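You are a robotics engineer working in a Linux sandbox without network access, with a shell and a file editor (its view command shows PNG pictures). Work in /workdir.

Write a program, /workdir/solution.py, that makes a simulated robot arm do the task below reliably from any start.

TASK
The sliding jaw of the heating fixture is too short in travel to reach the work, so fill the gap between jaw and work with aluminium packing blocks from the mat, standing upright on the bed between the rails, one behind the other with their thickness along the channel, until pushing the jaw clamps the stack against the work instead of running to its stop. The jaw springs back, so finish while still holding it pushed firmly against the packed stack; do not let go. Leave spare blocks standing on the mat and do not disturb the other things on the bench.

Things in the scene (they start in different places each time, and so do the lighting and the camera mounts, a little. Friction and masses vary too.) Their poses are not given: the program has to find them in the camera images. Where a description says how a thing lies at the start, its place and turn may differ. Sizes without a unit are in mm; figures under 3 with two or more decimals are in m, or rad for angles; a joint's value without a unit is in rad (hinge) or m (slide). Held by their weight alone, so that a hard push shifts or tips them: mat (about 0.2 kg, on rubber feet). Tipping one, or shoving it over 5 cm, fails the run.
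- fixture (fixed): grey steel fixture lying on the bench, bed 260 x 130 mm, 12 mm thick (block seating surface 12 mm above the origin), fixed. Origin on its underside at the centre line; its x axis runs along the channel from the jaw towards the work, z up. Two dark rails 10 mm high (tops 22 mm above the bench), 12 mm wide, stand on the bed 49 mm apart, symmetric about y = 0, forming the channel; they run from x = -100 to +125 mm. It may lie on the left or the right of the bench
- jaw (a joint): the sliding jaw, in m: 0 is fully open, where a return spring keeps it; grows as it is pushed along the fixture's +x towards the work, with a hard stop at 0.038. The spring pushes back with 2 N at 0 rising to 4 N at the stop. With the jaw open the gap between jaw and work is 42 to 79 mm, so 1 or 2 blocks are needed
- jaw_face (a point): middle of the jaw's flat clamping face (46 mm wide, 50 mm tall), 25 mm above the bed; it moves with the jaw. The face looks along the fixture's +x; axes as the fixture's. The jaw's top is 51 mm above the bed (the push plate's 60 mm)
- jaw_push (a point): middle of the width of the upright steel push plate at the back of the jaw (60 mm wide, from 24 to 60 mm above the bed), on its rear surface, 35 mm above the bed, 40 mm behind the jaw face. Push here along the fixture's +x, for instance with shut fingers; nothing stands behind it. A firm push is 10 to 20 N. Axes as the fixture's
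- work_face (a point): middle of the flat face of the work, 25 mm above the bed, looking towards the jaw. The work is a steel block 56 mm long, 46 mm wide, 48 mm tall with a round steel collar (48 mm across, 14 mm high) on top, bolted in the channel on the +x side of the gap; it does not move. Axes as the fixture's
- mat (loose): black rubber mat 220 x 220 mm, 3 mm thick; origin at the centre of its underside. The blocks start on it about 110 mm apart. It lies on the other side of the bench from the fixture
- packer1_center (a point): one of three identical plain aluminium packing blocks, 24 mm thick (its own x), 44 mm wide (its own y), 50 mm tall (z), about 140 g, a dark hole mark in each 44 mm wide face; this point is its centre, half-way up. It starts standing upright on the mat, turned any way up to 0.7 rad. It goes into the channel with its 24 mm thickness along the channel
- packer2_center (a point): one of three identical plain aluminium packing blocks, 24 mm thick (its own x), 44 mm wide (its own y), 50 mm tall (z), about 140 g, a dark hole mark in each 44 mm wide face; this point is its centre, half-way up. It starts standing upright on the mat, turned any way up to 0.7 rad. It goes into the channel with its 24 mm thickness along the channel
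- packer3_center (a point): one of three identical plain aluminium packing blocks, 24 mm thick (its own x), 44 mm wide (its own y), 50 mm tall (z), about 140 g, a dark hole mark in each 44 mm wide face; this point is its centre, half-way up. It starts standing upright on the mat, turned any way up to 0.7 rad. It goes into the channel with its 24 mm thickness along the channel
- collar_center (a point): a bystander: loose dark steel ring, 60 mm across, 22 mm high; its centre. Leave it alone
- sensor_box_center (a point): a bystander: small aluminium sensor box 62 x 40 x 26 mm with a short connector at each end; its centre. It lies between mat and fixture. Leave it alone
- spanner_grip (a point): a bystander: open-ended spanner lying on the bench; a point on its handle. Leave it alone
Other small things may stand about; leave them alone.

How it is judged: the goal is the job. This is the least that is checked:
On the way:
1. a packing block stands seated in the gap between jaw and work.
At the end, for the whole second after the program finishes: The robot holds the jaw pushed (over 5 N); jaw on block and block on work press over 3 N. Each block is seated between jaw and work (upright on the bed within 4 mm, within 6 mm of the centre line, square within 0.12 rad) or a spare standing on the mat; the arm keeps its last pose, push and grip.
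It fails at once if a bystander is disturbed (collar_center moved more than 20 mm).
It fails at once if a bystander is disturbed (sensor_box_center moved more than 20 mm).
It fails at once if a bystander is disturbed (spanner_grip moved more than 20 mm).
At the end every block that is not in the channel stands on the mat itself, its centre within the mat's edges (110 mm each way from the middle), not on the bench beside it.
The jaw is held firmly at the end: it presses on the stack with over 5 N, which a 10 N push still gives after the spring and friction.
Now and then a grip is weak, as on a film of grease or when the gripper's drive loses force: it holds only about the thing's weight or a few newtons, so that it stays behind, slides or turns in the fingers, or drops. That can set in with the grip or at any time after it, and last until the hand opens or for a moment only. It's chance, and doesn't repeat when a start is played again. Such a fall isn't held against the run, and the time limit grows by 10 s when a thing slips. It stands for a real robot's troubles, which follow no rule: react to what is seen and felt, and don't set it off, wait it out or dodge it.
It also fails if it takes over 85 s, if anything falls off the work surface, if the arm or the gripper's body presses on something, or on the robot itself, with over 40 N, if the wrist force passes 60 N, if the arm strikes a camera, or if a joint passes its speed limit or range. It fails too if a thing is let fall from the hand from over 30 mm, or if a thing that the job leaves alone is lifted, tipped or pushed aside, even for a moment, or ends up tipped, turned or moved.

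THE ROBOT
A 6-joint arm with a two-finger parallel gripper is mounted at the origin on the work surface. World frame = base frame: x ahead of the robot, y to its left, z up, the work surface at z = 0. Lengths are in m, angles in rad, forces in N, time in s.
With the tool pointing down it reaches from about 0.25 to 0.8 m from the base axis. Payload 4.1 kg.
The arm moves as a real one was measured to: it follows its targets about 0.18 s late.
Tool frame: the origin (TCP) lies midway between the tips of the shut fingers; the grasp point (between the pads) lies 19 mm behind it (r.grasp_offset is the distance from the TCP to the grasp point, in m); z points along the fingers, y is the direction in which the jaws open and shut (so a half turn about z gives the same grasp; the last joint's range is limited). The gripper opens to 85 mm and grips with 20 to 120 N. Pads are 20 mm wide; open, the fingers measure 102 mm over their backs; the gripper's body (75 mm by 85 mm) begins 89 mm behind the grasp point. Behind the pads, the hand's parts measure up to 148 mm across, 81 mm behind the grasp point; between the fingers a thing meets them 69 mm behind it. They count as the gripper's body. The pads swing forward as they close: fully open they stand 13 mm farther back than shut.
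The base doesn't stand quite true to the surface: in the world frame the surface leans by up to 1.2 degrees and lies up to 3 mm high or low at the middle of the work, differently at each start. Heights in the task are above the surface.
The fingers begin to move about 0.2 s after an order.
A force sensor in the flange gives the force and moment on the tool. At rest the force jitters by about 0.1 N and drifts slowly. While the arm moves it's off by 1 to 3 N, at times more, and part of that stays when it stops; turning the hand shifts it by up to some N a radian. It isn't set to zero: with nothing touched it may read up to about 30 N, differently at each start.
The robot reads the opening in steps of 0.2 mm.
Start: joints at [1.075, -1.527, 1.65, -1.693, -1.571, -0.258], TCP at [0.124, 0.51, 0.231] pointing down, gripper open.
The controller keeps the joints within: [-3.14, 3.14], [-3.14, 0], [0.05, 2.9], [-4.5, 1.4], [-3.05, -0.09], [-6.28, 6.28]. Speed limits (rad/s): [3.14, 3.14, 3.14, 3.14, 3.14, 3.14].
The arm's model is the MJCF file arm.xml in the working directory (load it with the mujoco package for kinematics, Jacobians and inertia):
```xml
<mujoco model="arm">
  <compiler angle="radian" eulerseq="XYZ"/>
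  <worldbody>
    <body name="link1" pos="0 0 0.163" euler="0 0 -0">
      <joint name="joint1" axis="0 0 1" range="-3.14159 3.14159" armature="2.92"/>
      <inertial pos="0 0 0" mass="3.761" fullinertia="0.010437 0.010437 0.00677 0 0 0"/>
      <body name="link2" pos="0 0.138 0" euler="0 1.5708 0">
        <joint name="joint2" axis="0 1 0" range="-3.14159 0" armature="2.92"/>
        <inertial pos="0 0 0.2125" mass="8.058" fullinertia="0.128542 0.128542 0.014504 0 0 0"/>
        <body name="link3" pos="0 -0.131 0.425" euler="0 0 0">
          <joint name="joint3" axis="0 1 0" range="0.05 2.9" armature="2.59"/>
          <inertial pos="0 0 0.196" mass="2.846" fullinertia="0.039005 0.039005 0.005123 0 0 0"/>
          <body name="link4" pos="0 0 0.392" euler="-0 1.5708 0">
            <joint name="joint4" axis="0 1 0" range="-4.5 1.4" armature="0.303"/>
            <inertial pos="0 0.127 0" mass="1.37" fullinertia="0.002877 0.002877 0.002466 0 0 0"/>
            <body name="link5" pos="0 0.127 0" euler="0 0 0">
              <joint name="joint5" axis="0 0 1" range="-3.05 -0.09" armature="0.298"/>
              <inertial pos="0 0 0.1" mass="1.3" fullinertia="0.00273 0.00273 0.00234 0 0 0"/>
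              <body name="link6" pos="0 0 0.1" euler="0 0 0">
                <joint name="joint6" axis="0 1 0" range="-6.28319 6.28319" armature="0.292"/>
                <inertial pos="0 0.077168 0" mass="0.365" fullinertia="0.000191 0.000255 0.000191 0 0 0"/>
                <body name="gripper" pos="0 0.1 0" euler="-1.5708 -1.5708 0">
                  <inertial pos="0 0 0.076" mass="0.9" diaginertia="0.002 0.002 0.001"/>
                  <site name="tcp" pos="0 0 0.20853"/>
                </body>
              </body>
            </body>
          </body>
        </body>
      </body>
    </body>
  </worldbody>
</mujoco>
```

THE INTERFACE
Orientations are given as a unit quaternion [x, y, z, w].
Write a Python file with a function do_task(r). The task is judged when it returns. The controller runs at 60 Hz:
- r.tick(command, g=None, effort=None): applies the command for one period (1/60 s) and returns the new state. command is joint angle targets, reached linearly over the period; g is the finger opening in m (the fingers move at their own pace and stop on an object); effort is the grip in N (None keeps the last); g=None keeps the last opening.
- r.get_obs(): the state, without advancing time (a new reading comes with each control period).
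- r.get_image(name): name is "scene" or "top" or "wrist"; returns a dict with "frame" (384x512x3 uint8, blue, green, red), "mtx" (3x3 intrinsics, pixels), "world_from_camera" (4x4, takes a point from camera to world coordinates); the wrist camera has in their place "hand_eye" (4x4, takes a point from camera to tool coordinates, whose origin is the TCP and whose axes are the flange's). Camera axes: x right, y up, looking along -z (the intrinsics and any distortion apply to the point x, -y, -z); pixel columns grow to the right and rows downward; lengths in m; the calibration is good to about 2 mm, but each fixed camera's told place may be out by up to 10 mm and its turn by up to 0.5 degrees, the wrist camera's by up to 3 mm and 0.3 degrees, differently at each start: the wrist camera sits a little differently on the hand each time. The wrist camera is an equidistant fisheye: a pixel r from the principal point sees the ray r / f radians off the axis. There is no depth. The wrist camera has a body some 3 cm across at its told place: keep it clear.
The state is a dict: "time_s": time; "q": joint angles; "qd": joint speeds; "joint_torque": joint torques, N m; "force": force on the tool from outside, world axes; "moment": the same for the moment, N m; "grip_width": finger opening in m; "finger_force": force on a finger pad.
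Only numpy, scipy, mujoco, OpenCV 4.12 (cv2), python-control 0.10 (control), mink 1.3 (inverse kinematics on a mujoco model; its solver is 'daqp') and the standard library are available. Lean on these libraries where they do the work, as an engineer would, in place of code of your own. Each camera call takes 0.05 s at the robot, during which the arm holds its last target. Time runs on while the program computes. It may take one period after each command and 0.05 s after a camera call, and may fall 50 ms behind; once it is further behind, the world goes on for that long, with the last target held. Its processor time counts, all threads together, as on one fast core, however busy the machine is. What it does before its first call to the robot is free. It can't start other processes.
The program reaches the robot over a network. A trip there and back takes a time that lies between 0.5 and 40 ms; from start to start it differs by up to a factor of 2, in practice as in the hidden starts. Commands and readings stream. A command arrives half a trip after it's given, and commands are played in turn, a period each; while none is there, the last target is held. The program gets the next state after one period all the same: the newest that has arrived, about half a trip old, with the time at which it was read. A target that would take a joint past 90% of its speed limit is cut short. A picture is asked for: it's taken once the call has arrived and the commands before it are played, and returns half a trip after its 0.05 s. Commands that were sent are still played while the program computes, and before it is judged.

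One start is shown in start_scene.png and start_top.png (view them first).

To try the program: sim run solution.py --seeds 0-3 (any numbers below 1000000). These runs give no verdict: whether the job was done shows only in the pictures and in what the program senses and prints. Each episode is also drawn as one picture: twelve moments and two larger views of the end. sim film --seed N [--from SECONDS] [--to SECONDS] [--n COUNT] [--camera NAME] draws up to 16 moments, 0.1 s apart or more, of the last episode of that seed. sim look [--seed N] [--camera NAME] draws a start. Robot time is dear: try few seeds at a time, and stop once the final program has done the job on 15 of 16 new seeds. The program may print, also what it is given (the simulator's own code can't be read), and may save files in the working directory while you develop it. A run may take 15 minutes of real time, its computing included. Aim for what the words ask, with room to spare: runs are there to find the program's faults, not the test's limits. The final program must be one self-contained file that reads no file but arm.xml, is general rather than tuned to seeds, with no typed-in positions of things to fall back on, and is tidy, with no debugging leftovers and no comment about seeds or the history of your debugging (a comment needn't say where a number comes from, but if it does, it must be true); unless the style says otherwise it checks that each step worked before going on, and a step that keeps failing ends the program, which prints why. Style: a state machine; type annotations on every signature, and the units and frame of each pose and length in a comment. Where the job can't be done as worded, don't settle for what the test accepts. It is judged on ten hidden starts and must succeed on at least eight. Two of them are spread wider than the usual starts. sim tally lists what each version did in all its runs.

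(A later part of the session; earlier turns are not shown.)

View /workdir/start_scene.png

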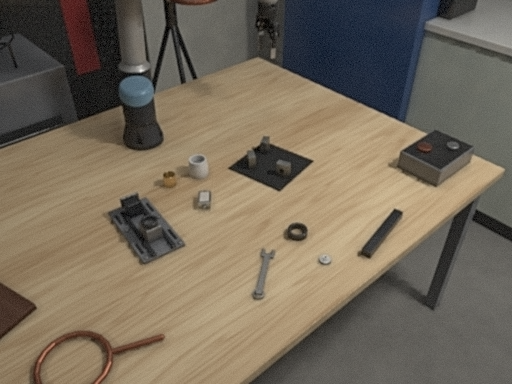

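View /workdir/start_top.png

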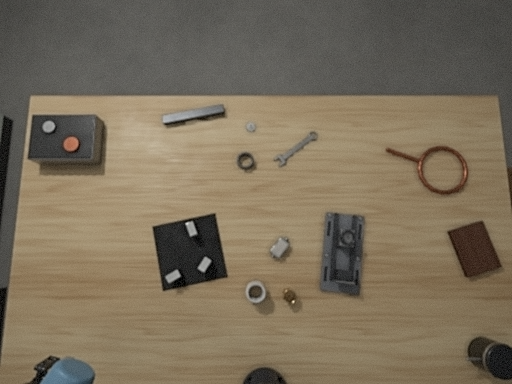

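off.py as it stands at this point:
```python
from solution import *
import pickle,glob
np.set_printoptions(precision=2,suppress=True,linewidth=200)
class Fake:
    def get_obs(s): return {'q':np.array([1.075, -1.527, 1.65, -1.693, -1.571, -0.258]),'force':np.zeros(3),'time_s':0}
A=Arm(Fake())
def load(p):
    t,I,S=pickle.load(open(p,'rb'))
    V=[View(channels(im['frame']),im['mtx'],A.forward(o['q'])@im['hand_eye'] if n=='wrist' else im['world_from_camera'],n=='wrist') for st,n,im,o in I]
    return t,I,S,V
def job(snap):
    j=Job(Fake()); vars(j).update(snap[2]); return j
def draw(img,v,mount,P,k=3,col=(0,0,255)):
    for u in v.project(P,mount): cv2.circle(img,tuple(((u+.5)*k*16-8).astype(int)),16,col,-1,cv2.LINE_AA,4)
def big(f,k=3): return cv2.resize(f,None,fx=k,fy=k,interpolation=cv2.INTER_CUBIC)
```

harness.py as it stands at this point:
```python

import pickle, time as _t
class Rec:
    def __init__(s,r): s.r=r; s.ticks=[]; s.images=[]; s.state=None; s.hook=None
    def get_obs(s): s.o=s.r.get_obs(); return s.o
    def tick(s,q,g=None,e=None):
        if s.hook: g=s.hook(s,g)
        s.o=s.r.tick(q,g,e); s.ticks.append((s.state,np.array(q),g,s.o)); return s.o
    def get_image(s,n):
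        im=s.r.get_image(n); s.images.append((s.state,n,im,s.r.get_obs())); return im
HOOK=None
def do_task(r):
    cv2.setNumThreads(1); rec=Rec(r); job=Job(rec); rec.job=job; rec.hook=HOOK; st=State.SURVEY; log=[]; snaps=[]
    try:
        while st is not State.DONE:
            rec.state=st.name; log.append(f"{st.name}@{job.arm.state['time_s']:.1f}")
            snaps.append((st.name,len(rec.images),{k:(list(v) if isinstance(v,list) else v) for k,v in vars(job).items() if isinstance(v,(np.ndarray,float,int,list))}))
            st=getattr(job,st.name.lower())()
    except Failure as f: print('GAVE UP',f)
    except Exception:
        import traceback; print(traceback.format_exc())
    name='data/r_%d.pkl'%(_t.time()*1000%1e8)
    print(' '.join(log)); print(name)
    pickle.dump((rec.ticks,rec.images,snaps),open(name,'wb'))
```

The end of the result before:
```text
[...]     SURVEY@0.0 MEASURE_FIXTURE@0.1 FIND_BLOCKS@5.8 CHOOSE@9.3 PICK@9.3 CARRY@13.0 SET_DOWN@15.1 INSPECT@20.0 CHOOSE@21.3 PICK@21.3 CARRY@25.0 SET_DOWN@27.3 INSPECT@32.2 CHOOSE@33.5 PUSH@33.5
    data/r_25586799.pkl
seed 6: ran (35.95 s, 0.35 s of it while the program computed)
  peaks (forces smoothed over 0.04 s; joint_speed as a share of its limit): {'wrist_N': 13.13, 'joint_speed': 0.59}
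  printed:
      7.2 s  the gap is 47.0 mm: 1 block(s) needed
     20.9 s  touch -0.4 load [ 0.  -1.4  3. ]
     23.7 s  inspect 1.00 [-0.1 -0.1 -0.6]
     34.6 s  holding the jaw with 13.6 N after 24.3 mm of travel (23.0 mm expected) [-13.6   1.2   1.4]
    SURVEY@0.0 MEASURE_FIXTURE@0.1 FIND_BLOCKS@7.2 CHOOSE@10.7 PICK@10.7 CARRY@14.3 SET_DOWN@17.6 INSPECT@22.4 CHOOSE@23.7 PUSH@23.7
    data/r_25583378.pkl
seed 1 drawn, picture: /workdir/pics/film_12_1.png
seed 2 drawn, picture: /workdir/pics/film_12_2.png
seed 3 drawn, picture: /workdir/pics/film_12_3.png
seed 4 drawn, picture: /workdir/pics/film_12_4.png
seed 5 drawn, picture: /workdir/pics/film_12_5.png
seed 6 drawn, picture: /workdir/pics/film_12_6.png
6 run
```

```bash
cd /workdir; cat > t3.py <<'E'
from off import *
t,I,S,V=load('data/r_25586799.pkl'); j=job(S[-1])
T=[x for x in t if x[0]=='PUSH']; F=np.array([x[3]['force'] for x in T]); iv=np.linalg.inv(j.fixture)
for x,f in list(zip(T,F-F[170]))[::15]:
    print(round(x[3]['time_s'],2),(iv@A.forward(x[1]))[:3,3]*1e3,(iv@A.forward(x[3]['q']))[:3,3]*1e3,iv[:3,:3]@f,round(x[3]['grip_width'],4),round(x[3]['finger_force'],1))
ims=[]
for p in sorted(glob.glob('data/r_255*')):
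    t,I,S,V=load(p)
    for k,sn in enumerate(S):
        if sn[0]=='CARRY':
            j=job(sn); B=np.linalg.inv(tool_down((0,0,-GRIP_DEPTH)))
            for i in (sn[1],sn[1]+1):
                im=big(I[i][2]['frame'],3); v=V[i]; v.camera=I[i][2]['hand_eye']
                a=np.linspace(0,6.28,16); P=np.vstack([outline((0,0,.025),(.024,.044),0).points,np.c_[0*a+.012,.008*np.cos(a),.008*np.sin(a)],np.linspace((.012,-.022,-.025),(.012,.022,-.025),8)])
                draw(im,v,j.mount,apply(B,P)); ims.append(im[600:900,610:930])
cv2.imwrite('m.png',np.vstack([np.hstack(ims[i:i+6]) for i in (0,6,12)]))
E
python t3.py
```

View /workdir/m.png

```text
Traceback (most recent call last):
  File "/workdir/t3.py", line 2, in <module>
    t,I,S,V=load('data/r_25586799.pkl'); j=job(S[-1])
            ~~~~^^^^^^^^^^^^^^^^^^^^^^^
  File "/workdir/off.py", line 8, in load
    t,I,S=pickle.load(open(p,'rb'))
          ~~~~~~~~~~~^^^^^^^^^^^^^^
ModuleNotFoundError: No module named 'program'
```

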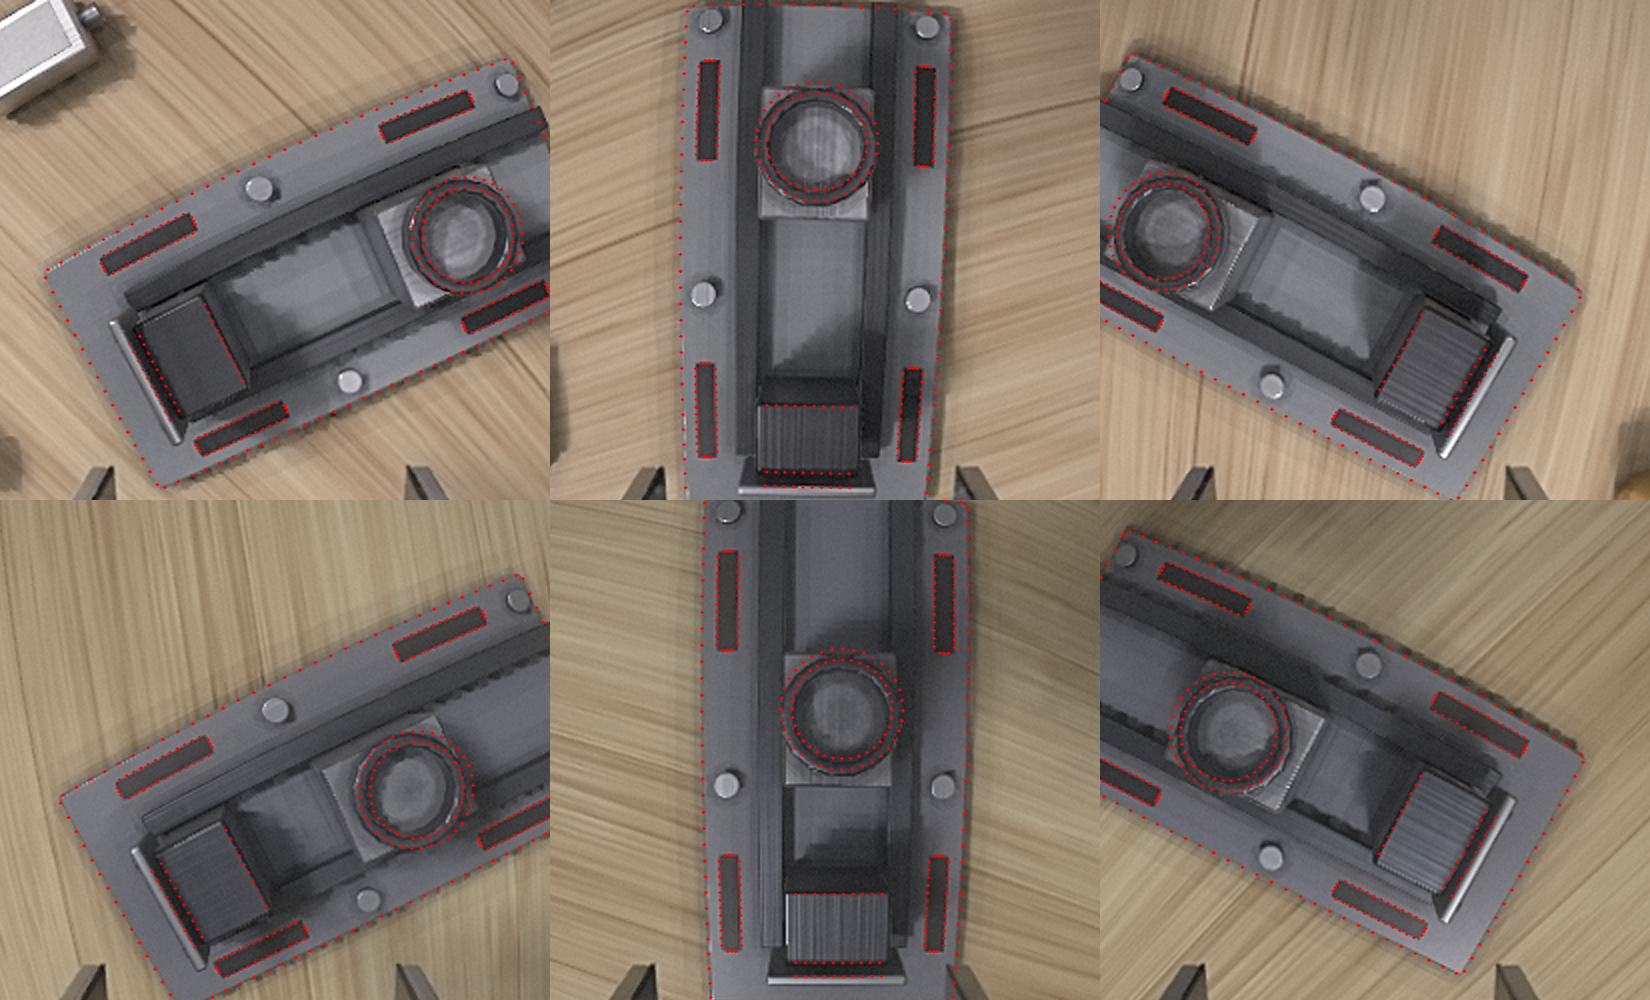

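```bash
cd /workdir; sed -i 's/^import pickle,glob/import pickle,glob,sys,solution; sys.modules["program"]=solution/' off.py; sed -i "s/if isinstance(v,(np.ndarray,float,int,list))/if k not in ('arm','holds')/" harness.py; python t3.py
```

View /workdir/m.png

```text
33.51 [-99.18   1.95 121.42] [-99.12   1.95 121.42] [ 1.83 -0.8  -1.2 ] 0.0849 0.0
33.76 [-110.85    0.27  111.6 ] [-100.84    1.63  119.64] [ 3.36 -1.22 -0.2 ] 0.0803 0.0
34.01 [-112.75    0.    110.  ] [-111.09    0.35  111.31] [-0.6  -0.79  0.47] 0.0429 0.0
34.26 [-112.75    0.    110.  ] [-112.65    0.05  110.12] [ 0.74 -0.36 -0.05] 0.0053 0.0
34.51 [-112.75   -0.    109.58] [-112.74    0.    110.01] [ 0.5  -0.36 -0.12] 0.0 0.0
34.76 [-112.75   -0.     94.5 ] [-112.68    0.03  106.16] [ 0.4  -0.97  0.28] 0.0 0.0
35.01 [-112.75   -0.     77.  ] [-112.65    0.03   90.89] [ 0.23 -0.35 -0.76] 0.0 0.0
35.26 [-112.75   -0.     59.5 ] [-112.65    0.03   73.53] [ 0.55 -1.58  0.31] 0.0 0.0
35.51 [-112.75   -0.     48.11] [-112.72    0.     56.73] [ 0.36 -0.38 -0.26] 0.0 0.0
35.76 [-112.75   -0.     45.  ] [-112.78   -0.01   47.74] [-0.59 -0.58 -0.7 ] 0.0 0.0
36.01 [-112.75   -0.     45.  ] [-112.77   -0.01   45.25] [ 0.07 -0.67 -0.56] 0.0 0.0
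36.26 [-110.67   -0.     45.  ] [-112.69   -0.02   45.01] [ 0.07  0.03 -0.13] 0.0 0.0
36.51 [-105.67   -0.     45.  ] [-109.52    0.     45.01] [ 0.26 -0.88 -0.36] 0.0 0.0
36.76 [-100.67   -0.     45.  ] [-104.69    0.01   44.99] [-3.7  -1.07  0.84] 0.0 1.7
37.01 [-95.67  -0.    45.  ] [-99.86   0.03  44.94] [-3.37 -1.01  1.49] 0.0 1.5
37.26 [-90.67  -0.    45.  ] [-94.83   0.05  44.99] [-4.61 -1.49  3.39] -0.0 1.6
37.51 [-85.67  -0.    45.  ] [-89.83   0.06  45.  ] [-3.31 -1.8   3.32] -0.0 1.7
37.76 [-80.67  -0.    45.  ] [-84.84   0.07  45.  ] [-4.04 -0.93  3.49] -0.0 1.9
38.01 [-77.16  -0.    45.  ] [-80.     0.08  45.  ] [-4.48 -0.43  3.95] -0.0 2.1
38.26 [-77.  -0.  45.] [-77.5    0.09  45.  ] [-5.17 -0.68  4.06] -0.0 2.2
38.51 [-77.  -0.  45.] [-77.21   0.09  45.  ] [-5.2  -1.    3.87] -0.0 2.2
38.76 [-77.  -0.  45.] [-77.19   0.08  45.01] [-5.33 -0.95  3.83] -0.0 2.2
39.01 [-77.  -0.  45.] [-77.18   0.08  45.01] [-5.02 -0.94  4.01] -0.0 2.2
39.26 [-76.51  -0.02  45.07] [-77.08   0.07  45.02] [-4.84 -1.24  3.66] -0.0 2.2
39.51 [-75.94  -0.03  45.15] [-76.63   0.07  45.04] [-5.15 -0.9   2.92] -0.0 2.2
39.76 [-75.37  -0.04  45.21] [-76.13   0.07  45.07] [-5.34 -0.51  2.52] -0.0 2.3
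40.01 [-74.81  -0.04  45.27] [-75.61   0.07  45.08] [-5.7  -0.52  2.29] -0.0 2.3
40.26 [-74.24  -0.05  45.32] [-75.08   0.06  45.11] [-5.   -0.42  1.89] -0.0 2.3
40.51 [-73.67  -0.06  45.37] [-74.54   0.06  45.13] [-5.4  -0.66  1.77] -0.0 2.3
40.76 [-73.1   -0.06  45.41] [-74.01   0.06  45.14] [-5.02 -0.36  1.73] -0.0 2.3
41.01 [-72.59  -0.06  45.45] [-73.59   0.07  45.11] [-8.14 -1.05  4.32] -0.0 3.9
41.26 [-72.5   -0.07  45.57] [-73.46   0.09  45.1 ] [-12.13  -1.04   7.3 ] -0.0 5.9
41.51 [-72.44  -0.09  45.72] [-73.46   0.08  45.15] [-11.53  -0.87   5.73] -0.0 5.7
41.76 [-72.38  -0.1   45.82] [-73.46   0.06  45.19] [-10.81  -0.29   4.1 ] -0.0 5.3
42.01 [-72.29  -0.11  45.91] [-73.45   0.04  45.22] [-10.79  -0.28   3.03] -0.0 5.2
42.26 [-72.21  -0.11  45.97] [-73.44   0.03  45.24] [-11.02  -0.29   2.54] -0.0 5.3
42.51 [-72.15  -0.11  46.02] [-73.42   0.03  45.25] [-11.56  -0.2    2.16] -0.0 5.5
42.76 [-72.09  -0.11  46.07] [-73.41   0.02  45.26] [-11.78  -0.23   2.08] -0.0 5.7
43.01 [-72.03  -0.11  46.11] [-73.39   0.02  45.28] [-12.09  -0.59   1.62] -0.0 5.8
43.26 [-71.97  -0.12  46.16] [-73.38   0.01  45.28] [-12.58  -0.3    1.73] -0.0 5.9
43.51 [-71.91  -0.12  46.2 ] [-73.37   0.    45.29] [-12.67  -0.29   1.37] -0.0 6.0
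43.76 [-71.87  -0.12  46.23] [-73.35   0.    45.31] [-13.04  -0.35   1.31] -0.0 6.1
44.01 [-71.83  -0.12  46.26] [-73.35   0.01  45.31] [-13.28  -0.39   1.01] -0.0 6.2
44.26 [-71.79  -0.12  46.29] [-73.34   0.01  45.32] [-13.04  -0.52   0.97] -0.0 6.3
44.51 [-71.77  -0.13  46.31] [-73.33   0.01  45.33] [-13.27  -0.55   0.86] -0.0 6.4
44.76 [-71.74  -0.13  46.34] [-73.33   0.    45.33] [-13.29  -0.5    0.61] -0.0 6.5
45.01 [-71.7   -0.13  46.36] [-73.32  -0.    45.34] [-13.47  -0.35   0.47] -0.0 6.5
45.26 [-71.68  -0.14  46.38] [-73.32   0.    45.34] [-13.71  -0.55   0.57] -0.0 6.6
45.51 [-71.66  -0.14  46.39] [-73.31  -0.    45.34] [-14.    -0.16   0.33] -0.0 6.7
```

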